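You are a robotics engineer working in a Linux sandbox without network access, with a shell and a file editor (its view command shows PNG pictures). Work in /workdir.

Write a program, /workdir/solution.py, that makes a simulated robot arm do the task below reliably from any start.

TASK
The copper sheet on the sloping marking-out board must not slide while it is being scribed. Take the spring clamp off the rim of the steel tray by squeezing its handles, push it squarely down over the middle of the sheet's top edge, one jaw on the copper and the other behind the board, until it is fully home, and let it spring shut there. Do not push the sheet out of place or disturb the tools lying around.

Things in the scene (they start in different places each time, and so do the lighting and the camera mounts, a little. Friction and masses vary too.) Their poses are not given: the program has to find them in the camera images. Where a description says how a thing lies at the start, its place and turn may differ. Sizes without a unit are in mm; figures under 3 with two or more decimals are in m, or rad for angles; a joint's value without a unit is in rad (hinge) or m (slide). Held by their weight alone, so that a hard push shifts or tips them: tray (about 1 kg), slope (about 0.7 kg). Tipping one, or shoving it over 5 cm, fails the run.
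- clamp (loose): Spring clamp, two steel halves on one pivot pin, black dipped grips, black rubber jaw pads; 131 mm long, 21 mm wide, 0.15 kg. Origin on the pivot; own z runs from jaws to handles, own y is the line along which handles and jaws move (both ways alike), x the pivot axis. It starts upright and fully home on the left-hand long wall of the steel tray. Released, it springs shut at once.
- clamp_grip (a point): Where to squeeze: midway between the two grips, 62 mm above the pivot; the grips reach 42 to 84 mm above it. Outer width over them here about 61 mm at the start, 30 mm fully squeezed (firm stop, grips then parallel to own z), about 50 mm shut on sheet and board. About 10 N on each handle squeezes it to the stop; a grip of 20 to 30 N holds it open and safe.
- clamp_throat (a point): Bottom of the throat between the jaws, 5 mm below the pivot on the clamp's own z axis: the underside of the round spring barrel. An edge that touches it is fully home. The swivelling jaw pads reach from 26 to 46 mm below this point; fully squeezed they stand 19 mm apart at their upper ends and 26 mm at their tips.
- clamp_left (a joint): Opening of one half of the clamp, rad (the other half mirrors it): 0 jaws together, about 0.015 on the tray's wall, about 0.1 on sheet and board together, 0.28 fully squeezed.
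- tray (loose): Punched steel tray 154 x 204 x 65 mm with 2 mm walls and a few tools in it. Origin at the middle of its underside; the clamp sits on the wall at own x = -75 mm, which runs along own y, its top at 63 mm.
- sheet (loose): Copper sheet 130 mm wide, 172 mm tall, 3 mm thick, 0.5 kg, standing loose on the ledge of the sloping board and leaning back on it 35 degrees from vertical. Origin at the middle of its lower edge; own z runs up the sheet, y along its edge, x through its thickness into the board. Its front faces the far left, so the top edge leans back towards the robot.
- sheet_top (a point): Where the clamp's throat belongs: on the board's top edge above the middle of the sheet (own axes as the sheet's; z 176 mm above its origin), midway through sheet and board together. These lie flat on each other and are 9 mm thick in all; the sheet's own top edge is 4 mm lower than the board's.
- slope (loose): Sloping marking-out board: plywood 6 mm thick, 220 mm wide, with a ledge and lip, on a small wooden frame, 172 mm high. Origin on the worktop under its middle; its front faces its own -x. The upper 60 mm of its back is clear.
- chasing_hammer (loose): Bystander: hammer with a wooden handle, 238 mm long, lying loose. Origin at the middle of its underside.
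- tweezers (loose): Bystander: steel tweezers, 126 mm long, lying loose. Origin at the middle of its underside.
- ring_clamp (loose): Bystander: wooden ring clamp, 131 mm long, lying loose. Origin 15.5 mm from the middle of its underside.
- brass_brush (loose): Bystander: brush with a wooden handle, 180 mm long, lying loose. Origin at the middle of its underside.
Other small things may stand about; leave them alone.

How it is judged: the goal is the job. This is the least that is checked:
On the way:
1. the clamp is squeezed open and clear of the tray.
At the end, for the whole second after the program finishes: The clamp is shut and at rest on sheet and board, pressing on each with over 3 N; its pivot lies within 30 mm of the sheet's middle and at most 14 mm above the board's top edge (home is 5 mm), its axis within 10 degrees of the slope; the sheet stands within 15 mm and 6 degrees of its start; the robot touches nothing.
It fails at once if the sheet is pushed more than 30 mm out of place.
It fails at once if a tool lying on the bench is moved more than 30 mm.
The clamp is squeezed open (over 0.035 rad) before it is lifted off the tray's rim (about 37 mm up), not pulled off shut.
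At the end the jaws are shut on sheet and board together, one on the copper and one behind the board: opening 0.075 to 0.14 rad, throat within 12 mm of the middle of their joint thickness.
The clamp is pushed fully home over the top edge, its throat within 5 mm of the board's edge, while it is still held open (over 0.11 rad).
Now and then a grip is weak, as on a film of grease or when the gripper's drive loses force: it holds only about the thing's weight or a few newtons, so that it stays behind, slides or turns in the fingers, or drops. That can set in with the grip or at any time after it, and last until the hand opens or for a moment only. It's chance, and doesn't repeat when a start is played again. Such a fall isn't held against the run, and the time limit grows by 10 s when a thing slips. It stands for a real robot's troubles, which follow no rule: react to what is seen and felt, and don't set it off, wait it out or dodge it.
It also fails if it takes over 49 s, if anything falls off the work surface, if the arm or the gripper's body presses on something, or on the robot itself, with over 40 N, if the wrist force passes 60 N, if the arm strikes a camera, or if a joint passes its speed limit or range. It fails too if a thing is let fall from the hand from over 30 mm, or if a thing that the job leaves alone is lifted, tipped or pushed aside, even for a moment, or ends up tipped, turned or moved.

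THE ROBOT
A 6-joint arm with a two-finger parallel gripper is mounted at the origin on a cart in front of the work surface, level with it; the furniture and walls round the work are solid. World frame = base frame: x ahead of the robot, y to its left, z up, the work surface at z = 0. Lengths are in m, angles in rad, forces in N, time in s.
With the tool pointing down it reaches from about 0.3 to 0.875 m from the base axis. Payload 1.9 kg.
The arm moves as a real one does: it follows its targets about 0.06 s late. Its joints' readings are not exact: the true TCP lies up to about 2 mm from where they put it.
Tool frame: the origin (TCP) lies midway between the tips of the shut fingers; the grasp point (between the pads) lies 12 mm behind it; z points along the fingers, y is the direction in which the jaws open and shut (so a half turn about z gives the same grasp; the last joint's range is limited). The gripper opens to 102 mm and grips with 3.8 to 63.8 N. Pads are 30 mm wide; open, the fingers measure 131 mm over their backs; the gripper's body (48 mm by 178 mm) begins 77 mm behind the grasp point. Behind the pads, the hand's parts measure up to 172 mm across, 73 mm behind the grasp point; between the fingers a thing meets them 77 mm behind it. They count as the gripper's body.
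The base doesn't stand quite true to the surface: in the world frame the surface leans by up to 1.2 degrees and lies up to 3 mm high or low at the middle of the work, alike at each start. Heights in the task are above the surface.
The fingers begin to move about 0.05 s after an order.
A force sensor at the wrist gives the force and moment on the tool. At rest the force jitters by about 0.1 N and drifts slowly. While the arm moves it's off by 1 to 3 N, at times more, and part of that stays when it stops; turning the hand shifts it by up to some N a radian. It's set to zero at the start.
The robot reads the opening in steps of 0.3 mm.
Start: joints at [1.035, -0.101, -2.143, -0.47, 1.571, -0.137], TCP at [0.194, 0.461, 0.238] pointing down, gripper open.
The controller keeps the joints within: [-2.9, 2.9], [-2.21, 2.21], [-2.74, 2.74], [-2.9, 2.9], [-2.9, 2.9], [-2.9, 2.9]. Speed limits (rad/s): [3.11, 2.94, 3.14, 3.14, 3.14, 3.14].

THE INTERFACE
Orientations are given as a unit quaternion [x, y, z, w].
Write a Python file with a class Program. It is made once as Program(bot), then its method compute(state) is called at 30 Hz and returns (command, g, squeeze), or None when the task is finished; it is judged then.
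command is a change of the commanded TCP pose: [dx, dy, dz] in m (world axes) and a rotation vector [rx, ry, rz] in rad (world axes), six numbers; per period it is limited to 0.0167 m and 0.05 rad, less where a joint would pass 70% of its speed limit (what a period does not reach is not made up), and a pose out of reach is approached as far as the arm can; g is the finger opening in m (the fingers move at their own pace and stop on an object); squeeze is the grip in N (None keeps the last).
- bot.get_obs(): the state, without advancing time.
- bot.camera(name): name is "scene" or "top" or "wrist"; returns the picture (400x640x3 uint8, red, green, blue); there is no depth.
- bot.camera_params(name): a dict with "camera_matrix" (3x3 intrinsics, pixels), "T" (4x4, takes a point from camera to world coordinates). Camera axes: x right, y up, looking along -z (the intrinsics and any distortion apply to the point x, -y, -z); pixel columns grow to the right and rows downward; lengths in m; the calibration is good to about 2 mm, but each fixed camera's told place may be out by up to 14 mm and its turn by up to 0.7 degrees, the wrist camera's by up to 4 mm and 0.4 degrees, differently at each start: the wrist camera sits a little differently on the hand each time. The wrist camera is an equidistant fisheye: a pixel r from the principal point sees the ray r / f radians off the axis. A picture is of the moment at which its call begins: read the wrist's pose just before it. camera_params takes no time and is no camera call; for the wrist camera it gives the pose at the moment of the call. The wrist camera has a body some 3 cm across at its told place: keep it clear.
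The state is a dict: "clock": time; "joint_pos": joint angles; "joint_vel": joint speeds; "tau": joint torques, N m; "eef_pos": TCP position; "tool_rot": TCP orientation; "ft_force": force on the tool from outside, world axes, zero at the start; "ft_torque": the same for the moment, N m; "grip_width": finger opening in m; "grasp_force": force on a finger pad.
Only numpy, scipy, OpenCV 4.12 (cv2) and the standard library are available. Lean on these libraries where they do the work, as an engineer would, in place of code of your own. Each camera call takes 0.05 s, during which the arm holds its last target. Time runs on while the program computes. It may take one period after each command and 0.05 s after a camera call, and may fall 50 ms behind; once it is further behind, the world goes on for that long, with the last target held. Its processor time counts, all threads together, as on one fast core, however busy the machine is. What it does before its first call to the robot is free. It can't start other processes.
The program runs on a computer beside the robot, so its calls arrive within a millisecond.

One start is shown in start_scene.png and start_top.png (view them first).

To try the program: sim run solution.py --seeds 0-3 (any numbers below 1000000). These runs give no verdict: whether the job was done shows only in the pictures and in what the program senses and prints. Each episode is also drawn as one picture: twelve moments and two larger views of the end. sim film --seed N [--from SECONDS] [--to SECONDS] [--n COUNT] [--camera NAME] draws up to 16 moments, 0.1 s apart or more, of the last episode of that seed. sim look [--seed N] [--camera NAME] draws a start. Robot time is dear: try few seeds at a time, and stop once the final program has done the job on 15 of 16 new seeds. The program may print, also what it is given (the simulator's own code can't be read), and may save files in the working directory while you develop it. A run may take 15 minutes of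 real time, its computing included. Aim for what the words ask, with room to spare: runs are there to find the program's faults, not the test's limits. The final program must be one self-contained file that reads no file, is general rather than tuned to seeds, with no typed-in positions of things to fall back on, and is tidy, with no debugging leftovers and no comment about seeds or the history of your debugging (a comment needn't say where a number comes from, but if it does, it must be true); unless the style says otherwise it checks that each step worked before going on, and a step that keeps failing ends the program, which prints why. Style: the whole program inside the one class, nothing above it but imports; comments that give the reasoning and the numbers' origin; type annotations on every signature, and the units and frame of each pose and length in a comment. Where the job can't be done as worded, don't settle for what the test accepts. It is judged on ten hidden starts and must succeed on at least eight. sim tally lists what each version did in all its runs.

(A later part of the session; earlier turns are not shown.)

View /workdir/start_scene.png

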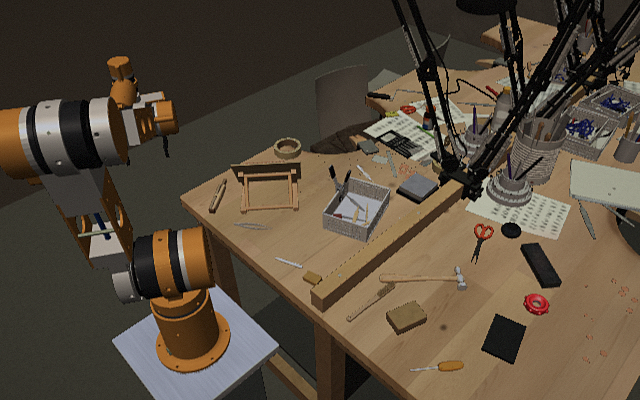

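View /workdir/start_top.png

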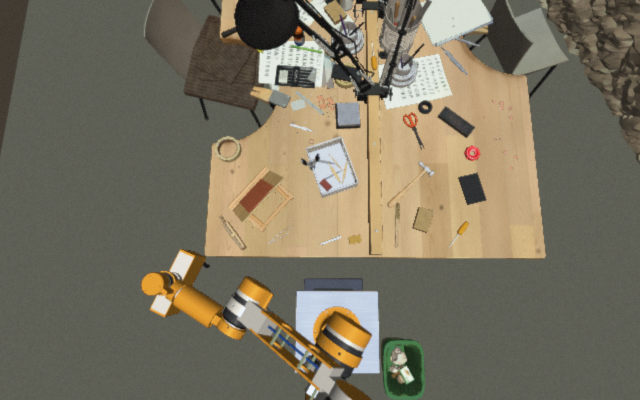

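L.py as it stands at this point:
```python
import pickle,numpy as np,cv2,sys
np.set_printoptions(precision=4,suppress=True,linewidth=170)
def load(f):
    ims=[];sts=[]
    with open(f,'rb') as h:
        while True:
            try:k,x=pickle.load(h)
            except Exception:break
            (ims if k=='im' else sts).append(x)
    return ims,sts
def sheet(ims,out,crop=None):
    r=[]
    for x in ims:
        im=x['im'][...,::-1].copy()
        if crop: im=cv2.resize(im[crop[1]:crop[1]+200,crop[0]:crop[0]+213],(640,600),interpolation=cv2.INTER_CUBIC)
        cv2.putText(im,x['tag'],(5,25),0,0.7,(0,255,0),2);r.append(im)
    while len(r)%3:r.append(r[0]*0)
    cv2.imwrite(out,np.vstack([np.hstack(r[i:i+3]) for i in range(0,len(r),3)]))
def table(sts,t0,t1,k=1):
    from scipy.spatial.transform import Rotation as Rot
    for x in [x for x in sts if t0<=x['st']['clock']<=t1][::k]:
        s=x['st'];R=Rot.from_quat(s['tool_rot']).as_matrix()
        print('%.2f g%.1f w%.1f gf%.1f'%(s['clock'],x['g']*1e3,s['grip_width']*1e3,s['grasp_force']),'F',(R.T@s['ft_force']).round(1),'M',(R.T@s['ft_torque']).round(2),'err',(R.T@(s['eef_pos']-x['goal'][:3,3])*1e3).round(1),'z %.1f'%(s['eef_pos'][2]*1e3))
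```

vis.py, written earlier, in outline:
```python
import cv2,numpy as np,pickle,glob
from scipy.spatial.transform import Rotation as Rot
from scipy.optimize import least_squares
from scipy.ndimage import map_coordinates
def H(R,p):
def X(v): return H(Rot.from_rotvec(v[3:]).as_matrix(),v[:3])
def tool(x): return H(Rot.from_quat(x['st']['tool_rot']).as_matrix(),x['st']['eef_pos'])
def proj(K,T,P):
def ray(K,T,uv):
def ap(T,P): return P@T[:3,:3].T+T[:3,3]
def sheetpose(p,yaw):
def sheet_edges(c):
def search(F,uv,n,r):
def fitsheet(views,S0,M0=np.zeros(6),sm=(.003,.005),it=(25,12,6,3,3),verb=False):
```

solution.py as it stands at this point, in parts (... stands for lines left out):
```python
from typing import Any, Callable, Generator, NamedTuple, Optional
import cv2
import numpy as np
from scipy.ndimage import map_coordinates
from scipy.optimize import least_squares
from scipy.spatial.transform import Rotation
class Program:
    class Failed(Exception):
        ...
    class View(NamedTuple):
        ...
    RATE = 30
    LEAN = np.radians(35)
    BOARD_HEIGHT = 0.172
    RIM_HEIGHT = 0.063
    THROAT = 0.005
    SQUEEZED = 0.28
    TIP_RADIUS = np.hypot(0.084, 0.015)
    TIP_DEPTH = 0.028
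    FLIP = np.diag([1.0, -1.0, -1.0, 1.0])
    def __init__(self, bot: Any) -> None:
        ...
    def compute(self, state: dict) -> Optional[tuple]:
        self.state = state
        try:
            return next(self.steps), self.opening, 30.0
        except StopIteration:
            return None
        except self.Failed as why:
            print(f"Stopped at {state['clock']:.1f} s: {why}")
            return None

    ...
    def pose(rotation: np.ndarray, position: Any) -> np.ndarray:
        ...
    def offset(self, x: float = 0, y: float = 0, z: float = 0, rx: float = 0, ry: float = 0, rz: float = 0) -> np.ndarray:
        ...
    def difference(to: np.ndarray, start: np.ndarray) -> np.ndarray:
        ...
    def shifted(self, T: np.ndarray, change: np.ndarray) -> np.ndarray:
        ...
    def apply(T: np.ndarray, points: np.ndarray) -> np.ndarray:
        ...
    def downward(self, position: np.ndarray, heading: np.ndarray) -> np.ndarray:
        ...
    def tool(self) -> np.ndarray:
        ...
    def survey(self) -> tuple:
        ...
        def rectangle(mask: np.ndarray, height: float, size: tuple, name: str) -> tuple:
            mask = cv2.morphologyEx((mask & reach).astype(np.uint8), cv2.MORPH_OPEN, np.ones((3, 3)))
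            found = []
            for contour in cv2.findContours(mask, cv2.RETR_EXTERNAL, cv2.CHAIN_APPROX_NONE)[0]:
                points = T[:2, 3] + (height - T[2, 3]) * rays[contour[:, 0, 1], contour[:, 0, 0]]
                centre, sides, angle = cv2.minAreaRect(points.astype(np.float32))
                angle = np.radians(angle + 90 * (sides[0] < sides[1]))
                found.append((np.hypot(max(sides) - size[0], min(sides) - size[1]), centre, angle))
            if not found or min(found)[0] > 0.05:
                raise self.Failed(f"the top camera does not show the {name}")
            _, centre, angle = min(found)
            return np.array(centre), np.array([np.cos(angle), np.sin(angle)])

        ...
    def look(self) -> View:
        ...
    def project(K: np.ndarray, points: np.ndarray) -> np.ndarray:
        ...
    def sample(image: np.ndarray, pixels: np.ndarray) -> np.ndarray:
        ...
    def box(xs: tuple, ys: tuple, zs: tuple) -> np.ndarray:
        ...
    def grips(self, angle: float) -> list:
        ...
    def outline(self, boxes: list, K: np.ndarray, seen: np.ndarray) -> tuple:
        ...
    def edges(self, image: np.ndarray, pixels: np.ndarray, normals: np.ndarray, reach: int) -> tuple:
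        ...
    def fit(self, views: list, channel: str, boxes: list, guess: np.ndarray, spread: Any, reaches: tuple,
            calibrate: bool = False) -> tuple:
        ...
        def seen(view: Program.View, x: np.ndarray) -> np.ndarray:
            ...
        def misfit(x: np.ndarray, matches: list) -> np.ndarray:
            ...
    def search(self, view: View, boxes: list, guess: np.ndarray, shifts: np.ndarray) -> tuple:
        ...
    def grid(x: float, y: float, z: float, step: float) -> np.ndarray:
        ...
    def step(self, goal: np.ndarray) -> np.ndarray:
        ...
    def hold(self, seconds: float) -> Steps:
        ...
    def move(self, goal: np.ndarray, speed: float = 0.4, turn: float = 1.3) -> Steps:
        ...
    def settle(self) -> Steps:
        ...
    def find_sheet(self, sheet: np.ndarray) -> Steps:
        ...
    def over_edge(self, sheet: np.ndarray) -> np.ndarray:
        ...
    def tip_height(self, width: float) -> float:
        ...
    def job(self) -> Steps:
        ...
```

```bash
cd /workdir; cp solution.py v1.py; cat > solution.py <<'E'
from itertools import product
from typing import Any, Generator, NamedTuple, Optional

import cv2
import numpy as np
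from scipy.ndimage import gaussian_filter, map_coordinates
from scipy.optimize import least_squares
from scipy.spatial import KDTree
from scipy.spatial.transform import Rotation


class Program:
    """Moves the spring clamp from the tray's rim onto the sheet and board.

    The top camera gives rough places. The wrist camera measures sheet and clamp by fitting
    their outlines, and its own mount along with them. The clamp is then squeezed, carried,
    pushed home by feel and let shut, and the result is measured. After a slip the clamp is
    sought again, laid flat in the clear if its handles cannot be reached, and taken anew.

    Lengths are in m, angles in rad, forces in N, times in s. A pose is a 4x4 matrix from a
    thing's own frame to the world frame, unless a comment names another frame. The frames:
      sheet  the task's sheet_top: x into the board, y along the edge, z up the sheet
      bench  on the surface under sheet_top: x behind the board, y along the edge, z up
      rim    middle of the top of the tray's left wall: x along it, y out of the tray, z up
      clamp  on the pivot: x its axis, y the way the handles move, z from jaws to handles
      tool   at the TCP: y the way the fingers move, z along them; the camera is on the +x side
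    """

    class Failed(Exception):
        """The job cannot be finished; the text says why."""

    class Retry(Exception):
        """A step went wrong and the clamp has to be found and taken again."""

    class View(NamedTuple):
        """A wrist picture as log ratios of its colours, which the lighting barely changes."""
        red: np.ndarray  # high on copper
        grey: np.ndarray  # high on steel and rubber, low on wood
        dark: np.ndarray  # high on the black grips
        K: np.ndarray  # intrinsics, pixels
        camera: np.ndarray  # told pose of the camera

    Steps = Generator[np.ndarray, None, Any]  # yields one pose change per control period

    # From the task sheet.
    RATE = 30  # Hz
    SQUEEZE = 30.0  # "20 to 30 N holds it open and safe"
    LEAN = np.radians(35)  # of the sheet, from vertical
    BOARD_HEIGHT, RIM_HEIGHT = 0.172, 0.063  # above the bench
    THROAT = 0.005  # below the pivot, clamp frame
    SHUT, ON_BOARD, SQUEEZED = 0.015, 0.1, 0.28  # opening of one half of the clamp
    TIP = (0.015, 0.084)  # outer corner of a squeezed grip, clamp frame (y, z)
    JOINT_RANGE = np.array([2.9, 2.21, 2.74, 2.9, 2.9, 2.9])
    # Measured in wrist pictures: the pads are 33 mm long, so this is their middle (tool -z).
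    PAD = 0.0165
    # The shut grips' tips are 73 mm apart; this leaves 7 mm on each side.
    WIDE = 0.087
    # Where the push starts (sheet +z): the jaws reach 46 mm past the throat, and the clamp
    # can slide 28 mm in the pads before it is lost.
    STANDOFF = 0.075
    # Above the bench: the pivot while carried (jaws 20 mm over the board) and the empty TCP.
    CARRY_HEIGHT, HOVER_HEIGHT = 0.245, 0.195
    # Rows of the wrist picture from which the fingers, and then the hand's body, hide things.
    FINGER_ROW, BODY_ROW = 215, 285
    FLIP = np.diag([1.0, -1.0, -1.0, 1.0])  # turns a z-up frame into a tool pointing down at it

    def __init__(self, bot: Any) -> None:
        self.bot = bot
        self.state: dict = {}
        self.opening = 0.102  # ordered finger opening
        self.mount = np.eye(4)  # true wrist camera in the frame of the told one
        self.goal = self.sent = np.eye(4)  # tool pose wanted, and the sum of all commands
        self.sheet = self.bench = self.rim = np.eye(4)
        self.solids = np.empty((0, 3))  # world points on slope and tray, for the hand to avoid
        self.spots = np.empty((0, 2))  # world x, y of bare patches of bench
        self.held: Optional[np.ndarray] = None  # clamp in the tool frame while it is gripped
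        self.last_known = np.zeros(3)  # world place at which the clamp was last seen or felt
        self.steps = self.job()

    def compute(self, state: dict) -> Optional[tuple]:
        self.state = state
        try:
            return next(self.steps), self.opening, self.SQUEEZE
        except StopIteration:
            return None
        except self.Failed as why:
            print(f"Stopped at {state['clock']:.1f} s: {why}")
            return None

    # ------------------------------------------------------------------ the job

    def job(self) -> Steps:
        self.goal = self.sent = self.tool()
        self.survey()
        yield from self.measure_sheet()
        clamp = yield from self.find_on_rim()
        for _ in range(4):
            try:
                if clamp is None:
                    clamp = yield from self.recover()
                clamp = yield from self.transfer(clamp)
                if self.is_home(clamp):
                    return
            except self.Retry as why:
                print(f"At {self.state['clock']:.1f} s: {why}")
                clamp = None
        raise self.Failed("the clamp is still not home after four tries")

    def transfer(self, clamp: np.ndarray) -> Steps:
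        """Takes the clamp from its pose to the board; returns the pose it is then seen in."""
        cost, route = self.plan_transfer(clamp)
        if np.isinf(cost):
            raise self.Failed("the arm cannot take the clamp and reach the board with it")
        hover, _, grasp, lifted, standoff, seat, _, _ = route
        self.opening = self.WIDE
        yield from self.move(hover)
        yield from self.approach(grasp)
        yield from self.squeeze(clamp)
        # The grips hold by friction alone, so the clamp is carried gently.
        yield from self.move(lifted, speed=0.3)
        yield from self.check_grip("while it was lifted")
        yield from self.move(standoff, speed=0.3, about=self.held)
        yield from self.settle()
        yield from self.check_grip("on the way to the board")
        unloaded = yield from self.push_home(seat)
        yield from self.release(unloaded)
        return (yield from self.find_on_board())

    def squeeze(self, clamp: np.ndarray) -> Steps:
        """Squeezes the handles to their stop without dragging on what the clamp sits on.

        The grips' tips swing 7 mm up clamp z as they close, so the hand goes with them, and
        it yields to any force that is left, which also centres it on the clamp.
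        """
        start, give = self.goal, np.zeros(3)  # give: world shift from yielding
        unloaded = yield from self.hold(0.1)
        for _ in range(2 * self.RATE):
            self.opening = max(self.opening - 0.002, 0.015)
            give += self.yield_to(self.state["ft_force"] - unloaded)
            # The arm lags, so aim for where the tips will be 6 mm of closing from now.
            rise = self.tip_height(self.state["grip_width"] - 0.006) - self.tip_height(self.WIDE)
            yield self.step(self.translated(start, give + rise * clamp[:3, 2]))
            if self.is_squeezed() and self.state["grasp_force"] > 0.8 * self.SQUEEZE:
                break
        if not self.is_squeezed():
            yield from self.let_go(self.WIDE)
            raise self.Retry("the handles were not squeezed to their stop")
        self.held = np.linalg.inv(self.translated(self.goal, -give)) @ clamp

    def push_home(self, seat: np.ndarray) -> Steps:
        """Slides the open clamp down the sheet until its throat meets the board's edge.

        seat is the tool pose at which that is expected. Returns the world force reading from
        before the contact. In a slippery grip no contact is felt, as the clamp gives way in
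        the fingers; 8 mm of overtravel seats it all the same.
        """
        up = self.sheet[:3, 2]
        unloaded = yield from self.hold(0.1)
        gap = self.STANDOFF  # ordered height of the throat over the edge, sheet z
        while gap > -0.008:
            # The arm is stiff (some 5 N/mm), so it slows down where contact grows likely.
            gap -= np.interp(gap, [0.003, 0.01, 0.03, 0.05], [0.01, 0.025, 0.03, 0.05]) / self.RATE
            yield self.step(self.translated(seat, gap * up))
            yield from self.check_grip("while it was pushed on")
            # 5 N is clear of the sensor's error and too little to shift the slope.
            if np.linalg.norm(self.state["ft_force"] - unloaded) < 5:
                continue
            gap = max(gap, (self.state["eef_pos"] - seat[:3, 3]) @ up - 0.001)
            self.goal = self.translated(seat, gap * up)
            if np.linalg.norm((yield from self.hold(0.2)) - unloaded) < 2.5:
                continue  # only a jolt in the reading
            if gap > 0.03:  # too early for the throat, however far the clamp has slid
                yield from self.move(self.translated(seat, self.STANDOFF * up), speed=0.1)
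                raise self.Failed("a jaw met the board's edge instead of passing it")
            break
        return unloaded

    def release(self, unloaded: np.ndarray) -> Steps:
        """Lets the jaws shut, keeping 4 N on the throat against the world reading unloaded.

        The grips' tips swing back down as they part. A hand that stood still would draw the
        clamp 5 mm off the edge, so it follows them until the jaws are shut (tips 59 mm apart).
        """
        start, give, up = self.goal, np.zeros(3), self.sheet[:3, 2]  # give: world shift
        self.held, self.opening = None, 0.028
        while self.opening < 0.066:
            self.opening += 0.0012
            if self.state["grasp_force"] > 2:
                give += self.yield_to(self.state["ft_force"] - unloaded - 4 * up)
            sink = self.TIP[1] - self.tip_height(min(self.state["grip_width"] + 0.003, 0.059))
            yield self.step(self.translated(start, give - sink * up))
        yield from self.let_go(self.WIDE)

    def is_home(self, clamp: np.ndarray) -> bool:
        """Judges the clamp's pose by about half of each tolerance on the task sheet."""
        local = np.linalg.inv(self.sheet) @ clamp  # sheet frame
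        across, along, gap = local[:3, 3] - [0, 0, self.THROAT]
        skew = np.degrees(np.arccos(min(local[2, 2], 1)))
        print(f"At {self.state['clock']:.1f} s the clamp is {1000 * gap:.1f} mm off the edge, "
              f"{1000 * along:.1f} mm from the middle, {1000 * across:.1f} mm across "
              f"and {skew:.1f} degrees askew")
        return gap < 0.004 and abs(along) < 0.015 and abs(across) < 0.006 and skew < 6

    def tip_height(self, width: float) -> float:
        """Clamp z of the grips' tips between fingers width apart: they circle the pivot."""
        return np.sqrt(np.hypot(*self.TIP) ** 2 - (np.clip(width, 0.030, 0.073) / 2) ** 2)

    def is_squeezed(self) -> bool:
        """Squeezed handles are 30 mm wide; empty fingers close further, weak ones less."""
        return 0.024 < self.state["grip_width"] < 0.034

    def check_grip(self, when: str) -> Steps:
        """Asks for a retry unless the handles are, or the fingers get them back, at the stop."""
        if not self.is_squeezed():
            yield from self.hold(0.4)  # a full stroke of the fingers
        if not self.is_squeezed():
            lost = self.state["grip_width"] < 0.03
            raise self.Retry(f"the clamp {'slipped out' if lost else 'sprang shut'} {when}")

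    # ------------------------------------------------------------------ after a slip

    def recover(self) -> Steps:
        """Frees the hand and returns a pose of the clamp from which it can be transferred."""
        # Tips over 65 mm apart mean that the jaws are shut on nothing: it hangs in the hand.
        if self.held is not None and self.state["grip_width"] > 0.065:
            yield from self.lay_down_hanging()
        self.held = None
        yield from self.let_go(self.WIDE)
        if np.linalg.norm(self.last_known - self.sheet[:3, 3]) < 0.055:  # jaws astride the edge
            try:
                return (yield from self.find_on_board())
            except self.Retry as why:
                print(f"At {self.state['clock']:.1f} s: {why}")
        clamp = yield from self.find_anywhere()
        if self.is_in_frame(clamp) or np.isinf(self.plan_transfer(clamp)[0]):
            yield from self.move_into_the_clear(clamp)
            clamp = yield from self.find_anywhere()
        return clamp

    def is_in_frame(self, clamp: np.ndarray) -> bool:
        """Whether a fallen clamp reaches under the board or across its frame."""
        x, y, z = self.apply(np.linalg.inv(self.bench) @ clamp, self.skeleton()).T
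        return z.min() < 0.03 and np.any((np.abs(x + 0.03) < 0.075) & (np.abs(y) < 0.11))

    def move_into_the_clear(self, clamp: np.ndarray) -> Steps:
        """Picks a fallen clamp up by its body and lays it flat on a bare patch of bench."""
        up = self.bench[:3, 2]
        if clamp[:3, 0] @ up + clamp[:3, 1] @ up < 0:
            clamp = clamp @ self.offset(rz=np.pi)  # the same clamp, with x or y uppermost
        on_edge = abs(clamp[:3, 1] @ up) > abs(clamp[:3, 0] @ up)  # one handle over the other
        # A frame on the clamp's axis whose z is the side of it that lies uppermost.
        top = self.offset(rz=np.pi / 2 * on_edge) @ self.offset(ry=np.pi / 2)
        # Out of the frame it is drawn lengthwise, away from the board: on edge it may straddle
        # the rear rail and must stay low, lying flat it has to clear that rail first.
        in_frame = self.is_in_frame(clamp)
        raised = in_frame * (0.004 if on_edge else 0.03) * up
        axis = clamp[:3, 2] - (clamp[:3, 2] @ up) * up
        drawn = raised + in_frame * 0.07 * np.sign(axis @ self.bench[:3, 0]) * axis
        # On edge it is put down rolled well past its tipping angle (about 20 degrees), jaws
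        # and lower handle both near the bench, so that it settles flat when let go.
        rest = self.resting_place()
        places = [rest @ self.offset(rz=np.pi / 2 + side * 0.55) if on_edge else rest for side in (-1, 1)]
        if on_edge:
            places = [self.translated(rest, 0.012 * up) @ self.offset(ry=-0.17) @ np.linalg.inv(rest) @ place
                      for place in places]
        routes, penalties = [], []
        for along, tilt, flip, place, turn in product((0, -0.02), (0, -0.25, 0.25, -0.5, 0.5), (0, np.pi),
                                                      places, (0, np.pi)):
            grasp = (clamp @ self.offset(z=along) @ top @ self.offset(ry=tilt) @ self.offset(rz=flip)
                     @ self.FLIP @ self.offset(z=0.008 if on_edge else 0.004))
            put = place @ self.offset(rz=turn) @ np.linalg.inv(clamp) @ grasp
            if max(grasp[2, 2], put[2, 2]) < -0.6:  # the hand comes from above both times
                hover = self.backed_off(grasp)
                routes.append([hover, (hover + grasp) / 2, grasp, self.above(self.translated(grasp, drawn), 0.23),
                               self.above(put, 0.23), put])
                penalties.append(0.5 * abs(tilt) - 10 * along)
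        cost, route = self.choose(routes, penalties, 0.055)
        if np.isinf(cost):
            raise self.Failed("the clamp has fallen where the hand cannot get at it")
        hover, _, grasp, lifted, over_spot, put = route
        self.opening = 0.055  # the body is 21 by about 30 mm
        yield from self.move(hover)
        yield from self.approach(grasp)
        self.opening = 0.0
        yield from self.hold(0.4)
        for shift in (raised, drawn) if in_frame else ():
            yield from self.move(self.translated(grasp, shift), speed=0.12, guard=7)
        if not (yield from self.move(lifted, speed=0.3, guard=10)):
            raise self.Failed("the fallen clamp is caught on something")
        if self.state["grip_width"] < 0.01:
            raise self.Retry("the fallen clamp was not picked up")
        yield from self.move(over_spot)
        if self.state["grip_width"] < 0.01:
            raise self.Retry("the clamp fell again")
        yield from self.move(self.translated(put, 0.02 * up), speed=0.3, guard=7)
        yield from self.move(self.translated(put, -0.004 * up), speed=0.04, guard=4)
        self.last_known = rest[:3, 3]
        yield from self.let_go(0.055)
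        yield from self.move(self.goal @ self.offset(z=-0.05), speed=0.2)

    def lay_down_hanging(self) -> Steps:
        """Lays down a clamp that hangs shut in a weak grip, so that it can be gripped afresh.

        Its jaws are put on the bench and the hand swings down about them, while the handles
        turn in the fingers, until the fingertips are just over the bench.
        """
        length = 0.051 + self.tip_height(self.WIDE)  # from the jaws' tips to the grips' tips
        rest, up = self.resting_place(), self.bench[:3, 2]
        jaws = self.apply(rest, np.array([0, 0, -0.051])) - 0.0105 * up  # world, on the bench
        routes = [[self.downward(jaws + (reach * np.cos(angle) - 0.028) * up + reach * np.sin(angle) * rest[:3, 2],
                                 sense * rest[:3, 2])
                   for reach, angle in [(0.31, 0), (length + 0.02, 0), *((length, a) for a in np.linspace(0, 1.3, 5))]]
                  for sense in (-1, 1)]
        cost, route = self.choose(routes, [0, 0], self.WIDE)
        if np.isinf(cost):
            raise self.Failed("there is nowhere to lay the shut clamp down")
        yield from self.move(self.translated(self.goal, 0.02 * self.sheet[:3, 2]), speed=0.1)
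        for pose, speed in zip(route, (0.25, 0.25, 0.08, 0.15, 0.15, 0.15, 0.15)):
            yield from self.move(pose, speed=speed, guard=10)
        if self.state["grip_width"] > 0.065:
            self.last_known = rest[:3, 3]

    def resting_place(self) -> np.ndarray:
        """The pose, flat on a bare patch with x up, from which the clamp is best transferred."""
        options = []
        for spot, heading in product(self.spots, np.arange(8) * np.pi / 4):
            x, y, _ = self.apply(np.linalg.inv(self.bench), np.r_[spot, 0])
            # Half its 21 mm width above the bench; its middle is 14 mm up from the pivot.
            rest = (self.bench @ self.offset(x, y, 0.0105, rz=heading) @ self.offset(ry=-np.pi / 2)
                    @ self.offset(z=-0.014))
            options.append((self.plan_transfer(rest)[0] + 3 * np.linalg.norm(spot - self.goal[:2, 3]), rest))
        costs = [cost for cost, _ in options]
        if not np.isfinite(costs).any():
            raise self.Failed("there is no bare patch of bench from which to take the clamp again")
        return options[np.argmin(costs)][1]

    # ------------------------------------------------------------------ finding things

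    def survey(self) -> None:
        """Rough poses of sheet and rim, and the bare patches of bench, from the top camera."""
        params = self.bot.camera_params("top")
        K, T = params["camera_matrix"], params["T"]
        log = np.log(cv2.GaussianBlur(self.bot.camera("top"), (0, 0), 0.8).astype(np.float32) + 4)
        v, u = np.indices(log.shape[:2])
        rays = np.dstack([(u - K[0, 2]) / K[0, 0], (K[1, 2] - v) / K[1, 1], -np.ones(u.shape)]) @ T[:3, :3].T
        rays = rays[..., :2] / rays[..., 2:]  # world x, y per metre of height
        ground = T[:2, 3] - T[2, 3] * rays  # world x, y of each pixel at z = 0
        distance = np.linalg.norm(ground, axis=2)
        reach = (ground[..., 0] > 0.3) & (distance < 0.875)
        # Most of what is in reach is bare wood, so the median there stands for the lighting.
        red, grey, bright = (channel - np.median(channel[reach]) for channel in
                             (log[..., 0] - log[..., 1], log[..., 2] - log[..., 0], log[..., 1]))
        square = np.ones((3, 3))

        def rectangle(mask: np.ndarray, height: float, size: tuple, name: str) -> tuple:
            """World centre and long direction (x, y) of the patch nearest in size at world z = height."""
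            mask = cv2.morphologyEx((mask & reach).astype(np.uint8), cv2.MORPH_OPEN, square)
            found = []
            for contour in cv2.findContours(mask, cv2.RETR_EXTERNAL, cv2.CHAIN_APPROX_NONE)[0]:
                points = T[:2, 3] + (height - T[2, 3]) * rays[contour[:, 0, 1], contour[:, 0, 0]]
                centre, sides, angle = cv2.minAreaRect(points.astype(np.float32))
                found.append((np.hypot(max(sides) - size[0], min(sides) - size[1]), centre,
                              np.radians(angle + 90 * (sides[0] < sides[1]))))
            if not found or min(found)[0] > 0.05:
                raise self.Failed(f"the top camera does not show the {name}")
            _, centre, angle = min(found)
            return np.array(centre), np.array([np.cos(angle), np.sin(angle)])

        # In trial pictures copper was some 0.4 redder than the wood, and seen about 65 mm deep
        # with its middle 50 mm in front of the top edge. The task has it face the far left.
        centre, edge = rectangle(red > 0.25, 0.1, (0.130, 0.065), "sheet")
        back = np.array([-edge[1], edge[0]])
        back *= -np.sign(back.sum())
        self.sheet = (self.offset(*(centre + 0.05 * back), self.BOARD_HEIGHT, rz=np.arctan2(back[1], back[0]))
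                      @ self.offset(ry=self.LEAN))
        centre, wall = rectangle((grey > 0.3) & (bright > -0.2), 0.03, (0.204, 0.154), "tray")
        wall *= np.sign(wall[0])
        self.rim = self.offset(*centre, self.RIM_HEIGHT, rz=np.arctan2(wall[1], wall[0])) @ self.offset(y=0.075)

        # Bare bench is wood-coloured and without edges; the colour edges catch the thin tweezers,
        # and marks of under 12 pixels are specks in the wood.
        busy = ((cv2.morphologyEx(bright, cv2.MORPH_GRADIENT, square) > 0.1) | (np.abs(grey) > 0.15)
                | (cv2.morphologyEx(grey, cv2.MORPH_GRADIENT, square) > 0.045))
        _, labels, stats, _ = cv2.connectedComponentsWithStats(busy.astype(np.uint8))
        bare = ~busy | (stats[labels, cv2.CC_STAT_AREA] < 12)
        bare &= np.linalg.norm(ground - self.sheet[:2, 3], axis=2) > 0.11  # the frame is wood too
        room = cv2.distanceTransform(bare.astype(np.uint8), cv2.DIST_L2, 5) * T[2, 3] / K[0, 0]
        room *= reach & (distance > 0.4) & (distance < 0.78)
        while room.max() > 0.065 and len(self.spots) < 3:  # half the clamp's length
            self.spots = np.vstack([self.spots, ground[np.unravel_index(room.argmax(), room.shape)]])
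            room *= np.linalg.norm(ground - self.spots[-1], axis=2) > 0.1

    def measure_sheet(self) -> Steps:
        """Measures the sheet and the wrist camera's mount, and corrects the survey by them.

        A quarter turn between two views shows how the camera is off sideways on the hand. A
        third, tilted as when the clamp is pushed on, shows how it is off along the fingers.
        """
        rough = self.sheet
        front, edge = -rough[:3, 0] * [1, 1, 0] / np.cos(self.LEAN), rough[:3, 1]  # world, level
        views = [(yield from self.look_from(self.downward(rough[:3, 3] + [0, 0, 0.08] + 0.01 * front, front)))]
        # The survey may be 30 mm out (40 pixels); the tilt is good to the surface's lean.
        spread = (0.02, 0.02, 0.02, 0.02, 0.02, 0.05)
        sheet, share = self.fit(views, "red", self.copper(), rough, spread, (40, 20, 8, 3))
        if share < 0.6:
            raise self.Failed("the wrist camera does not show the sheet where the top camera did")
        side_on = self.downward(sheet[:3, 3] + [0, 0, 0.07] + 0.05 * front - 0.03 * edge, edge)
        views.append((yield from self.look_from(side_on)))
        # A board close to the base is viewed less tilted, which spares the elbow.
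        eases = (0, 0.1, 0.2, 0.3, 0.4)
        square_on = sheet @ self.offset(rz=np.pi / 2) @ self.FLIP
        _, (tilted,) = self.choose([[square_on @ self.offset(rx=ease) @ self.offset(-0.02, -0.015, -0.11)]
                                    for ease in eases], eases, self.opening)
        views.append((yield from self.look_from(tilted)))
        self.sheet, share = self.fit(views, "red", self.copper(), sheet, spread, (12, 5, 3), calibrate=True)
        if share < 0.6:
            raise self.Failed("the views of the sheet do not agree")

        # The sheet stands on the bench, so it also gives the bench's height and lean.
        self.bench = self.sheet @ self.offset(ry=-self.LEAN) @ self.offset(z=-self.BOARD_HEIGHT)
        survey_error = (self.sheet - rough)[:2, 3]
        self.spots += survey_error
        self.rim = self.shifted(self.rim, np.r_[survey_error, 0, np.cross([0, 0, 1], self.bench[:3, 2])])
        self.rim = self.translated(self.rim, [0, 0, self.RIM_HEIGHT - self.height(self.rim[:3, 3])])

    def find_on_rim(self) -> Steps:
        """Returns the pose of the clamp standing on the tray's wall, or None if it is not seen."""
        clamp, grips = self.rim @ self.offset(z=self.THROAT), self.grips(self.SHUT)
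        views = [(yield from self.look_from(clamp @ self.offset(x=-0.03, z=0.18) @ self.FLIP))]
        clamp = self.search(views[0], grips, clamp, (0.1, 0.03, 0))
        spread = (0.005, 0.005, 0.0007, 0.005, 0.005, 0.05)  # upright and at the rim's height
        clamp, _ = self.fit(views, "dark", grips, clamp, spread, (4, 3))
        self.opening = self.WIDE
        views.append((yield from self.look_from(self.above(clamp @ self.FLIP, self.HOVER_HEIGHT))))
        clamp, share = self.fit(views, "dark", grips, clamp, spread, (4, 3, 2))
        seen = share > 0.7
        if seen:  # the clamp shows the wall's line better than the survey did
            self.rim = clamp @ self.offset(x=(np.linalg.inv(clamp) @ self.rim)[0, 3], z=-self.THROAT)
        self.solids = np.vstack([self.slope_points(), self.tray_points([0])])
        self.last_known = clamp[:3, 3]
        return clamp if seen else None

    def find_on_board(self) -> Steps:
        """Backs the open hand off the clamp and returns its pose on the board, from two views."""
        views = []
        for pose in self.check_poses(self.goal):
            views.append((yield from self.look_from(pose, speed=0.2)))
        sheet, share = self.fit(views, "red", self.copper(), self.sheet, [0.002] * 3 + [0.005] * 3, (6, 3))
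        if share > 0.4 and np.linalg.norm((sheet - self.sheet)[:3, 3]) > 0.003:  # it has been nudged
            self.sheet = sheet
        grips = self.grips(self.ON_BOARD)
        home = self.sheet @ self.offset(z=self.THROAT, rz=np.pi / 2)
        clamp = self.search(views[1], grips, home, (0.04, 0.002, 0.006))
        clamp, share = self.fit(views, "dark", grips, clamp, (0.02, 0.002, 0.02, 0.03, 0.2, 0.03), (10, 6, 4, 3, 2))
        if share < 0.7:
            self.last_known = self.apply(self.bench, np.array([0.05, 0, 0]))  # where it would fall
            raise self.Retry("the clamp is not seen shut on the board")
        self.last_known = clamp[:3, 3]
        return clamp

    def find_anywhere(self) -> Steps:
        """Returns the pose of the shut clamp, however it lies, within 0.16 m of its last known place."""
        centre = self.last_known + (0.08 - self.height(self.last_known)) * self.bench[:3, 2]
        back, edge, up = self.bench[:3, :3].T
        # Three views from above, two of them from further back to see under the board.
        routes = [[self.downward(centre + 0.18 * up + behind * back - ahead * sense * edge, sense * edge)
                   for behind, ahead in ((-0.02, 0.06), (0.04, 0.13), (0.09, 0.06))] for sense in (-1, 1)]
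        yield from self.move(self.above(self.goal, 0.23), speed=0.3)
        views = []
        for pose in self.choose(routes, [0, 0], self.opening)[1]:
            views.append((yield from self.look_from(pose)))
        for clamp in self.carve(views, centre):
            clamp, share = self.fit(views, "dark", self.grips(self.SHUT), clamp, [0.003] * 3 + [0.06] * 3, (5, 3, 2))
            if share > 0.55:  # the frame or the other handle may hide a good part of a grip
                self.last_known = clamp[:3, 3]
                return clamp
        raise self.Retry("the clamp is not seen near where it was lost")

    # ------------------------------------------------------------------ shapes

    @staticmethod
    def box(xs: tuple, ys: tuple, zs: tuple) -> np.ndarray:
        """The corners of a box. Its end at zs[1] (the odd corners) is left out of outlines."""
        return np.array(list(product(xs, ys, zs)))

    def copper(self) -> list:
        """The sheet in its own frame, down to above the ledge's lip, which hides its foot."""
        return [self.box((-0.0045, -0.0015), (-0.065, 0.065), (-0.004, -0.15))]

    def grips(self, angle: float) -> list:
        """The grips at an opening, clamp frame. Their rounded section was fitted to wrist
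        pictures as 20 by 4.7 mm. Their tips glint, so those are the ends left out."""
        return [self.apply(self.offset(rx=side * (angle - self.SQUEEZED)),
                           self.box((-0.010, 0.010), (side * 0.0083, side * 0.013), (0.042, 0.084)))
                for side in (-1, 1)]

    def skeleton(self) -> np.ndarray:
        """Points inside the shut clamp, clamp frame: 16 in the black grips, then 10 in the steel."""
        black = [self.apply(self.offset(rx=side * (self.SHUT - self.SQUEEZED)), np.array([x, side * 0.0107, z]))
                 for side, x, z in product((-1, 1), (-0.006, 0.006), (0.046, 0.056, 0.068, 0.08))]
        steel = [(0, side * y, z) for side in (-1, 1) for y, z in
                 ((0.017, 0.03), (0.01, 0.012), (0.008, -0.005), (0.009, -0.025), (0.005, -0.045))]
        return np.vstack([black, steel])

    def slope_points(self) -> np.ndarray:
        """World points on the board, its struts and its rear rail (measured in wrist pictures).

        The sheet was seen up to 12 mm off the board's middle, so the board counts that much wider.
        """
        board = [(0.002, y, z) for y, z in product(np.linspace(-0.122, 0.122, 19), np.linspace(0, -0.18, 8))]
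        frame = [np.linspace((0.033, -0.1, 0.02), (0.033, 0.1, 0.02), 15),
                 *(np.linspace((0.033, y, 0.02), (-0.045, y, 0.09), 8) for y in (-0.075, 0.075))]
        return np.vstack([self.apply(self.sheet, np.array(board)), self.apply(self.bench, np.vstack(frame))])

    def tray_points(self, depths: Any) -> np.ndarray:
        """World points round the tray's walls at the given depths below the rim."""
        corners = np.array([(-0.1, 0, 0), (0.1, 0, 0), (0.1, -0.15, 0), (-0.1, -0.15, 0)])  # rim frame
        ring = np.linspace(corners, np.roll(corners, 1, axis=0), 16).reshape(-1, 3)
        return self.apply(self.rim, np.vstack([ring - [0, 0, depth] for depth in depths]))

    # ------------------------------------------------------------------ wrist camera

    def look_from(self, pose: np.ndarray, speed: float = 0.4) -> Steps:
        """Moves the tool to a pose and returns the View from there."""
        yield from self.move(pose, speed=speed)
        yield from self.hold(0.2)
        params = self.bot.camera_params("wrist")
        r, g, b = cv2.split(self.bot.camera("wrist").astype(np.float32))
        # The added counts keep the noise in near-black pixels from blowing up the ratios.
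        ratios = (r + 4) / (g + 4), (b + 4) / (r + 4), 1 / (np.maximum(r, g) + 15)
        return self.View(*(cv2.GaussianBlur(np.log(ratio), (0, 0), 0.6) for ratio in ratios),
                         params["camera_matrix"], params["T"])

    def project(self, view: View, seen: np.ndarray, points: np.ndarray) -> np.ndarray:
        """Fisheye pixels of a thing's points (own frame); seen is its pose in the camera frame."""
        x, y, z = np.moveaxis(self.apply(seen, points), -1, 0)
        radius = np.maximum(np.hypot(x, y), 1e-9)
        scale = view.K[0, 0] * np.arctan2(radius, -z) / radius
        return np.stack([view.K[0, 2] + scale * x, view.K[1, 2] - scale * y], -1)

    @staticmethod
    def sample(image: np.ndarray, pixels: np.ndarray) -> np.ndarray:
        return map_coordinates(image, [pixels[..., 1], pixels[..., 0]], order=1, mode="nearest")

    def outline(self, view: View, seen: np.ndarray, boxes: list) -> tuple:
        """Points on the boxes' silhouettes (own frame) and their outward normals in the picture."""
        points, normals = [np.empty((0, 3))], [np.empty((0, 2))]
        for corners in boxes:
            local = self.apply(seen, corners)
            flat = (local[:, :2] / local[:, 2:] * [-1, 1]).astype(np.float32)
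            hull = cv2.convexHull(flat, returnPoints=False).ravel()
            for i, j in zip(hull, np.roll(hull, -1)):
                length = view.K[0, 0] * np.linalg.norm(flat[j] - flat[i])  # pixels, roughly
                if length < 8 or (i % 2 and j % 2):
                    continue
                margin, side = min(0.2, 8 / length), corners[j] - corners[i]  # corners are rounded
                edge = corners[i] + np.linspace(margin, 1 - margin, min(int(length / 3), 24))[:, None] * side
                along = self.project(view, seen, edge + 0.01 * side) - self.project(view, seen, edge)
                points.append(edge)
                normals.append(along[:, ::-1] * [1, -1] / np.linalg.norm(along, axis=1, keepdims=True))
        return np.vstack(points), np.vstack(normals)

    def edges(self, image: np.ndarray, pixels: np.ndarray, normals: np.ndarray, reach: int) -> tuple:
        """Place and size of the steepest drop of the image within reach pixels along each normal."""
        t = np.arange(-reach - 1, reach + 1.01, 0.25)
        lines = pixels[:, None] + t[None, :, None] * normals[:, None]
        along = (normals[:, ::-1] * [1, -1])[:, None]
        profile = np.mean([self.sample(image, lines + k * along) for k in (-1, 0, 1)], axis=0)
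        drop = profile[:, :-8] - profile[:, 8:]  # over two pixels
        peak = drop.max(1)
        near = np.abs(np.arange(drop.shape[1]) - drop.argmax(1)[:, None]) <= 8
        weight = np.clip(drop - peak[:, None] / 2, 0, None) * near + 1e-12
        return pixels + normals * (weight @ t[4:-4] / weight.sum(1))[:, None], peak

    def fit(self, views: list, channel: str, boxes: list, guess: np.ndarray, spread: Any, reaches: tuple,
            calibrate: bool = False) -> tuple:
        """Fits a pose so that the boxes' outline lies on the edges of one channel of the views.

        spread is how far guess may be out (own frame: three lengths, three angles), and reaches
        is how many pixels to look for edges in each round. With calibrate the mount is fitted
        too, within about the task's 4 mm and 0.4 degrees. Returns the pose and the share of the
        outline that lies within 1.5 pixels of an edge.
        """
        spread = np.r_[spread, [0.003] * 3 + [0.005] * 3] if calibrate else np.array(spread)

        def seen(view: Program.View, x: np.ndarray) -> np.ndarray:
            mount = self.offset(*x[6:]) if calibrate else self.mount
            return np.linalg.inv(view.camera @ mount) @ guess @ self.offset(*x[:6])

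        def misfit(x: np.ndarray, matches: list) -> np.ndarray:
            gaps = [((self.project(view, seen(view, x), points) - found) * normals).sum(1)
                    for view, points, normals, found in matches]
            return np.r_[np.concatenate(gaps) / 0.5, x / spread]  # edges are good to half a pixel

        x = np.zeros(len(spread))
        for reach in reaches:
            matches, total = [], 0
            for view in views:
                points, normals = self.outline(view, seen(view, x), boxes)
                pixels = self.project(view, seen(view, x), points)
                found, contrast = self.edges(getattr(view, channel), pixels, normals, reach)
                shown = (pixels[:, 1] > 3) & (pixels[:, 1] < self.BODY_ROW)
                good = shown & (contrast > 0.12)
                matches.append((view, points[good], normals[good], found[good]))
                total += shown.sum()
            result = least_squares(misfit, x, args=(matches,), loss="soft_l1", x_scale=spread, ftol=1e-3, max_nfev=8)
            x = result.x
        if calibrate:
            self.mount = self.offset(*x[6:])
        return guess @ self.offset(*x[:6]), np.sum(np.abs(result.fun[:-len(x)]) < 3) / max(total, 30)

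    def search(self, view: View, boxes: list, guess: np.ndarray, extent: tuple) -> np.ndarray:
        """The pose within extent of guess (own x, y, z) whose outline is darkest inside against outside."""
        seen = np.linalg.inv(view.camera @ self.mount) @ guess
        points, normals = self.outline(view, seen, boxes)
        shifts = np.array(list(product(*(np.arange(-half, half + 0.001, 0.002) for half in extent))))
        pixels = self.project(view, seen, points + shifts[:, None])
        contrast = self.sample(view.dark, pixels - 2.5 * normals) - self.sample(view.dark, pixels + 2.5 * normals)
        # Clipped, so that one very dark thing cannot outvote the shape.
        return guess @ self.offset(*shifts[np.clip(contrast, -0.5, 0.5).mean(1).argmax()])

    def carve(self, views: list, centre: np.ndarray) -> Generator[np.ndarray, None, None]:
        """Yields up to three likely poses of the shut clamp about a world point, best first.

        Each cell of a grid is rated for looking black, and for looking unlike wood, in all the
        views. Poses with a grip in each of two black cells are then bred to fill rated cells.
        """
        cell, size = 0.004, np.array([81, 81, 41])
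        corner = centre - cell * (size - 1) / 2
        cells = corner + cell * np.moveaxis(np.indices(size), 0, -1)  # world
        ratings = []
        for view in views:
            grey, dark = (image[:self.FINGER_ROW] - np.median(image[:self.FINGER_ROW, 160:480])
                          for image in (view.grey, view.dark))
            grey = np.clip((grey - 0.1) / 0.15, 0, 1)
            black = np.clip((dark - 0.4) / 0.6, 0, 1) * grey
            # Dilated, as a grip seen edge-on is hardly wider than a cell.
            rating = cv2.dilate(np.dstack([black, grey]).astype(np.float32), np.ones((3, 3)))
            pixels = self.project(view, np.linalg.inv(view.camera @ self.mount), cells).astype(np.float32)
            ratings.append(cv2.remap(rating, pixels.reshape(size[0], -1, 2), None, cv2.INTER_NEAREST,
                                     borderValue=(2, 2)).reshape(*size, 2))  # 2 stands for out of view
        worst, second = np.sort(ratings, axis=0)[:2]
        volume = gaussian_filter(np.sqrt(worst * second) * (second < 2), (0.6, 0.6, 0.6, 0))
        skeleton = self.skeleton()
        layer = (np.arange(len(skeleton)) >= 16).astype(int)
        rng = np.random.default_rng(0)

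        def score(turns: Rotation, places: np.ndarray) -> np.ndarray:
            points = skeleton @ turns.as_matrix().transpose(0, 2, 1) + places[:, None]
            index = np.clip(np.rint((points - corner) / cell).astype(int), 0, size - 1)
            return volume[index[..., 0], index[..., 1], index[..., 2], layer].mean(1)

        ruled_out = self.tray_points(np.linspace(0, self.RIM_HEIGHT, 7))  # its walls look black too
        for _ in range(3):
            dark = np.argwhere(volume[..., 0] > 0.05)
            distance, _ = KDTree(ruled_out).query(corner + cell * dark, distance_upper_bound=0.012)
            volume[(*dark[np.isfinite(distance)].T, 0)] = 0
            weight = volume[..., 0].astype(float).ravel() ** 3 + 1e-12
            a, b = cells.reshape(-1, 3)[rng.choice(len(weight), (2, 100000), p=weight / weight.sum())]
            # The grips' middles are 54 mm apart and 58 mm up from the pivot.
            pairs = np.flatnonzero(np.abs(np.linalg.norm(a - b, axis=1) - 0.054) < 0.008)[:10000]
            if len(pairs) < 100:
                return
            y = (a - b)[pairs]
            x = np.cross(y, rng.normal(size=y.shape))
            axes = np.stack([x, y, np.cross(x, y)], axis=2)
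            turns = Rotation.from_matrix(axes / np.linalg.norm(axes, axis=1, keepdims=True))
            places = (a + b)[pairs] / 2 - turns.apply([0, 0, 0.058])
            for scale in (1, 1, 0.7, 0.5, 0.3, 0.2):
                parents = np.argsort(-score(turns, places))[:100].repeat(30)
                jitter = scale * rng.normal(size=(len(parents), 6)) * [0.003, 0.003, 0.003, 0.08, 0.08, 0.15]
                jitter[::30] = 0
                turns, places = turns[parents] * Rotation.from_rotvec(jitter[:, 3:]), places[parents] + jitter[:, :3]
            best = score(turns, places).argmax()
            clamp = self.pose(turns[best].as_matrix(), places[best])
            yield clamp
            ruled_out = self.apply(clamp, skeleton)

    # ------------------------------------------------------------------ planning

    def plan_transfer(self, clamp: np.ndarray) -> tuple:
        """The cost and tool poses of the best way from a clamp pose to the board.

        The hand is in line with the clamp where it can be. It is pitched about the fingers'
        closing line to pass a near corner of the board, to spare the elbow when the board is
        close to the base, or to reach a clamp that lies flat.
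        """
        up = self.bench[:3, 2]
        standing, flat = clamp[:3, 2] @ up > 0.5, abs(clamp[:3, 0] @ up) > 0.85
        out = clamp[:3, 2] if standing else up  # world direction in which it comes free
        lift = out * max(self.CARRY_HEIGHT - self.height(clamp[:3, 3]), 0.02) / (out @ up)
        rise = clamp[:3, 2] * (self.TIP[1] - self.tip_height(self.WIDE))  # of the hand as it squeezes
        pitches = (0, -0.2, 0.2, -0.4, 0.4, -0.6, 0.6) if standing else (-0.8, 0.8, -1.0, 1.0)
        routes, penalties = [], []
        for pitch, flip in product(pitches, (0, np.pi)):
            # The grips' tips stay 5 mm inside the pads' rear end, leaving the most room to slide.
            grasp = (clamp @ self.offset(z=self.tip_height(self.WIDE) - 0.0115, rz=flip) @ self.offset(ry=pitch)
                     @ self.FLIP @ self.offset(z=self.PAD))
            if flat:  # the fingertips stay 4 mm above the bench and grip with the pads' corners
                tips = self.apply(grasp, self.box((-0.015, 0.015), (-0.055, 0.055), (0, 0)))
                grasp = self.translated(grasp, np.clip(0.004 - self.height(tips).min(), 0, 0.018) * up)
            hover = self.backed_off(grasp) if standing else self.above(grasp, self.HOVER_HEIGHT)
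            squeezed = self.translated(grasp, rise)
            for turn in (np.pi / 2, -np.pi / 2):  # either jaw may go on the copper
                seat = self.sheet @ self.offset(z=self.THROAT, rz=turn) @ np.linalg.inv(clamp) @ squeezed
                routes.append([hover, (hover + grasp) / 2, grasp, self.translated(squeezed, lift),
                               self.translated(seat, self.STANDOFF * self.sheet[:3, 2]), seat, *self.check_poses(seat)])
                penalties.append(abs(pitch))
        return self.choose(routes, penalties, self.WIDE)

    def check_poses(self, seat: np.ndarray) -> tuple:
        """Two tool poses backed off from seat, 50 mm apart to give depth, that show the clamp."""
        return seat @ self.offset(z=-0.06), seat @ self.offset(x=-0.05, z=-0.065)

    def choose(self, routes: list, penalties: Any, opening: float) -> tuple:
        """The cheapest of several lists of tool poses, and its cost (infinite if none is safe)."""
        if not routes:
            return np.inf, None
        routes = np.array(routes)
        joints, wrist = self.joints(routes)
        changes = np.abs(np.diff(joints, axis=1, prepend=np.tile(self.state["joint_pos"], (len(routes), 1, 1))))
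        slack = (self.JOINT_RANGE - np.abs(joints)).min((1, 2))
        # Nearly half a turn of the last joint could be taken the wrong way round.
        usable = (slack > 0.02) & (changes.max((1, 2)) < 2.6)
        room = np.full(len(routes), -1.0)
        room[usable] = self.clearance(routes[usable], wrist[usable], opening).min(1)
        # Short of 8 mm of room or 0.1 rad of slack, safety soon outweighs the rest.
        costs = (np.array(penalties) + 0.1 * changes.sum((1, 2)) + 100 * np.maximum(0.008 - room, 0)
                 + 10 * np.maximum(0.1 - slack, 0))
        costs = np.where(usable & (room > 0.001), costs, np.inf)
        return costs.min(), routes[costs.argmin()]

    def clearance(self, poses: np.ndarray, wrist: np.ndarray, opening: float) -> np.ndarray:
        """Distance of the hand at each tool pose, and of its wrist (world points), from everything."""
        # Centres and half sizes in the tool frame, from the task sheet and the camera's told
        # place: the two fingers, the body, the camera.
        centres = np.array([(0, -opening / 2 - 0.007, -0.039), (0, opening / 2 + 0.007, -0.039),
                            (0, 0, -0.13), (0.066, -0.017, -0.171)])
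        halves = np.array([(0.015, 0.007, 0.039), (0.015, 0.007, 0.039), (0.024, 0.089, 0.052), (0.02, 0.02, 0.02)])
        turns, places = poses[..., :3, :3], poses[..., None, :3, 3]
        solids = ((self.solids - places) @ turns).astype(np.float32)  # tool frame
        beyond = np.maximum(np.abs(solids[..., None, :] - centres) - halves, 0)
        room = np.sqrt(np.einsum("...i,...i", beyond, beyond).min((-1, -2), initial=1))
        # The fingertips may come down to the bench; the rest must clear the tools lying on it.
        lowest = (self.height(places + centres @ turns.swapaxes(-1, -2))
                  - np.abs(self.bench[:3, 2] @ turns) @ halves.T - [-0.005, -0.005, 0.03, 0.03])
        # The wrist's joints count as balls of 70 mm radius.
        joints = np.linalg.norm(wrist[..., None, :] - self.solids, axis=-1).min((-1, -2), initial=1)
        return np.min([room, lowest.min(-1), joints - 0.07, self.height(wrist).min(-1) - 0.13], axis=0)

    @staticmethod
    def joints(poses: np.ndarray) -> tuple:
        """Joint angles for tool poses, elbow up, and the world places of joints 4 and 5.

        The link lengths were fitted to logged joint angles and TCP poses. A pose out of reach
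        is given an elbow angle outside the joint's range.
        """
        base, sideways, upper, fore, link, hand = 0.287, 0.0683, 0.3561, 0.3591, 0.2112, 0.24
        x, y, z, place = np.moveaxis(poses[..., :3, :], -1, 0)
        fifth = place - hand * z
        q1 = (np.arctan2(fifth[..., 1], fifth[..., 0])
              - np.arcsin(sideways / np.maximum(np.linalg.norm(fifth[..., :2], axis=-1), sideways)))
        out = np.stack([np.cos(q1), np.sin(q1), 0 * q1], -1)
        pitch = np.arctan2(-z[..., 2], (z * out).sum(-1))
        along = np.sin(pitch)[..., None] * out + np.cos(pitch)[..., None] * [0, 0, 1]
        fourth = fifth - link * along
        reach, height = (fourth * out).sum(-1), fourth[..., 2] - base
        bend = (reach ** 2 + height ** 2 - upper ** 2 - fore ** 2) / (2 * upper * fore)
        q3 = -np.arccos(np.where(np.abs(bend) < 0.97, bend, -1))
        q2 = np.arctan2(reach, height) + np.arctan2(fore * np.sin(q3), upper + fore * np.cos(q3))
        q5 = np.arccos(np.clip(np.cross(z, out)[..., 2], -1, 1))
        q6 = -np.arctan2((y * along).sum(-1), (x * along).sum(-1))
        return np.stack([q1, q2, q3, pitch - q2 + q3, q5, q6], -1), np.stack([fourth, fifth], -2)

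    # ------------------------------------------------------------------ moving

    def step(self, goal: np.ndarray) -> np.ndarray:
        """The command that makes goal the ordered tool pose. Notes where a held clamp is."""
        if self.held is not None and self.state["grip_width"] > 0.024:
            self.last_known = (self.tool() @ self.held)[:3, 3]
        command = self.difference(goal, self.sent)
        self.goal = self.sent = goal
        return command

    def hold(self, seconds: float) -> Steps:
        """Stays put and returns the world force reading, averaged over the last 0.1 s."""
        forces = []
        for _ in range(round(seconds * self.RATE)):
            yield self.step(self.goal)
            forces.append(self.state["ft_force"])
        return np.mean(forces[-3:], axis=0)

    def move(self, goal: np.ndarray, speed: float = 0.4, guard: float = np.inf,
             about: Optional[np.ndarray] = None) -> Steps:
        """Moves the tool smoothly to goal, with the frame about (tool frame) on a straight line.

        speed is the peak in m/s. Stops and returns False if the force changes by more than guard.
        """
        about = np.eye(4) if about is None else about
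        start, back = self.goal @ about, np.linalg.inv(about)
        change = self.difference(goal @ about, start)
        if np.abs(change).max() < 1e-4:
            return True
        # Whatever exceeds the controller's limits is lost, so the move keeps under them: 1.3 of
        # 1.5 rad/s for the tool, 1.8 of 2.06 rad/s for a joint. The profile peaks at 1.5 times its mean.
        joints, _ = self.joints(np.array([self.shifted(start, t * change) @ back for t in np.linspace(0, 1, 9)]))
        if np.any(np.abs(joints) > self.JOINT_RANGE):
            raise self.Failed("a move would take a joint out of its range")
        seconds = 1.5 * max(np.linalg.norm(change[:3]) / speed, np.linalg.norm(change[3:]) / 1.3,
                            8 * np.abs(np.diff(joints, axis=0)).max() / 1.8, 0.2)
        unloaded = self.state["ft_force"]
        for t in np.linspace(0, 1, int(seconds * self.RATE) + 2)[1:]:
            yield self.step(self.shifted(start, t * t * (3 - 2 * t) * change) @ back)
            if np.linalg.norm(self.state["ft_force"] - unloaded) > guard:
                yield self.step(self.tool())
                return False
        return True

    def settle(self) -> Steps:
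        """Waits until the arm is within 1 mm of the ordered pose, and makes up for it if not."""
        yield from self.hold(0.1)
        for waited in range(24):
            if np.linalg.norm(self.state["eef_pos"] - self.goal[:3, 3]) < 0.001:
                return
            if waited == 15:  # the arm's own overshoot dies away within 0.6 s
                self.sent = self.tool()
            yield self.step(self.goal)

    def approach(self, grasp: np.ndarray) -> Steps:
        """Brings the open fingers round the clamp, slowly over the last 20 mm so as not to overshoot."""
        start = self.goal
        way = (start - grasp)[:3, 3]  # world
        for pose, speed in ((self.translated(grasp, 0.02 * way / np.linalg.norm(way)), 0.2), (grasp, 0.06)):
            if not (yield from self.move(pose, speed=speed, guard=7)):
                yield from self.move(start, speed=0.2)
                raise self.Retry("the fingers met something on the way to the clamp")
        yield from self.settle()

    def let_go(self, opening: float) -> Steps:
        """Opens the fingers and waits until they have got there."""
        self.opening = opening
        for _ in range(self.RATE):
            if self.state["grip_width"] > opening - 0.005:
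                return
            yield self.step(self.goal)
        raise self.Failed("the fingers do not open")

    @staticmethod
    def yield_to(force: np.ndarray) -> np.ndarray:
        """World shift for one period that eases a world force beyond the 1 N of sensor error.

        At the arm's 5 N/mm this takes off a tenth of it a period, stable despite the arm's lag.
        """
        return 2e-5 * (force - np.clip(force, -1, 1))

    # ------------------------------------------------------------------ poses

    def tool(self) -> np.ndarray:
        return self.pose(Rotation.from_quat(self.state["tool_rot"]).as_matrix(), self.state["eef_pos"])

    @staticmethod
    def pose(rotation: np.ndarray, position: Any) -> np.ndarray:
        T = np.eye(4)
        T[:3, :3], T[:3, 3] = rotation, position
        return T

    def offset(self, x: float = 0, y: float = 0, z: float = 0,
               rx: float = 0, ry: float = 0, rz: float = 0) -> np.ndarray:
        """A shift and then a turn (rotation vector), in the frame of the pose that it follows."""
        return self.pose(cv2.Rodrigues(np.array([rx, ry, rz], float))[0], [x, y, z])

    def translated(self, T: np.ndarray, shift: Any) -> np.ndarray:
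        """T moved by a world vector."""
        return self.pose(T[:3, :3], T[:3, 3] + shift)

    def shifted(self, T: np.ndarray, change: np.ndarray) -> np.ndarray:
        """T moved and turned on the spot by a world shift and rotation vector."""
        return self.pose(cv2.Rodrigues(change[3:])[0] @ T[:3, :3], T[:3, 3] + change[:3])

    @staticmethod
    def difference(to: np.ndarray, start: np.ndarray) -> np.ndarray:
        """The world shift and rotation vector from one pose to another."""
        return np.r_[to[:3, 3] - start[:3, 3], Rotation.from_matrix(to[:3, :3] @ start[:3, :3].T).as_rotvec()]

    @staticmethod
    def apply(T: np.ndarray, points: np.ndarray) -> np.ndarray:
        return points @ T[:3, :3].T + T[:3, 3]

    def height(self, points: np.ndarray) -> Any:
        """Of world points, above the bench."""
        return (points - self.bench[:3, 3]) @ self.bench[:3, 2]

    def downward(self, position: np.ndarray, heading: np.ndarray) -> np.ndarray:
        """The tool pointing down at a world position, its camera side along a world heading."""
        return self.offset(*position, rz=np.arctan2(heading[1], heading[0])) @ self.FLIP

    def above(self, T: np.ndarray, height: float) -> np.ndarray:
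        """T raised straight up until it is at least height above the bench."""
        return self.translated(T, max(height - self.height(T[:3, 3]), 0) * self.bench[:3, 2])

    def backed_off(self, grasp: np.ndarray) -> np.ndarray:
        """A tool pose drawn back along the fingers, by 60 mm or until it is above the board."""
        climb = max(-grasp[:3, 2] @ self.bench[:3, 2], 0.3)
        return grasp @ self.offset(z=-max((self.HOVER_HEIGHT - self.height(grasp[:3, 3])) / climb, 0.06))
E
cat > t11.py <<'E'
from L import *
import glob,time
from solution import Program
from vis import tool
fs=sorted(glob.glob('d/r_*'))
class B:
    def camera_params(s,n): return dict(camera_matrix=s.x['K'],T=s.x['T'])
    def camera(s,n): return s.x['im']
def drive(g):
    try:
        while True: next(g)
    except StopIteration as e: return e.value
class Off(Program):
    def look_from(s,pose,speed=0):
        s.bot.x=s.q.pop(0);s.goal=s.sent=tool(s.bot.x);s.state=s.bot.x['st'];s.asked=pose
        return (yield from super().look_from(s.goal))
    def move(s,goal,**k):
        s.goal=goal;return True;yield
    def fit(s,*a,**k):
        r=super().fit(*a,**k);s.shares.append(round(r[1],2));return r
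    def choose(s,routes,pen,op):
        c,r=super().choose(routes,pen,op)
        if s.verb and r is not None:
            j,w=s.joints(r);k=[i for i,x in enumerate(routes) if np.allclose(x,r)][0];print('   choose',len(routes),'cost %.2f'%c,'pen',pen[k],'room',s.clearance(r,w,op).round(3),'q3',j[:,2].min().round(2),'q6',j[:,5].round(1))
        return c,r
    def resting_place(s):
        s.verb=0;t=time.time();r=super().resting_place();s.verb=1;print('   rest',r[:3,3],r[:3,2],round(time.time()-t,2));return r
def setup(f,verb=0):
    i,s=load(f);b=B();P=Off(b);P.shares=[];P.verb=verb;b.x=i[0];P.state=i[0]['st'];P.survey();P.q=i[1:6];drive(P.measure_sheet());C=drive(P.find_on_rim());P.verb=1
    return P,C,i
if __name__=='__main__':
  for n,f in enumerate(fs[:11]):
    P,C,i=setup(f);print(f,P.shares,P.spots.round(2).tolist());t=time.time();P.plan_transfer(C);print('   t',time.time()-t)
    if n<7:
        P.q=i[-2:];P.is_home(drive(P.find_on_board()));print(P.shares[4:])
    elif n<10:
        P.q=i[-2:];P.last_known=i[-2]['st']['eef_pos']+[.04,0,0];t=time.time()
        try:
            P.q=[i[-2],i[-1],i[-1]];P.verb=0;C=drive(P.find_anywhere());print(C[:3,3],C[2,:3],P.shares[4:],time.time()-t,P.is_in_frame(C));P.verb=1
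            P.state['grip_width']=.06;drive(P.move_into_the_clear(C))
        except Exception as e: print(repr(e),P.shares)
    else:
        P.state['grip_width']=.07;drive(P.lay_down_hanging())
E
python3 t11.py
```

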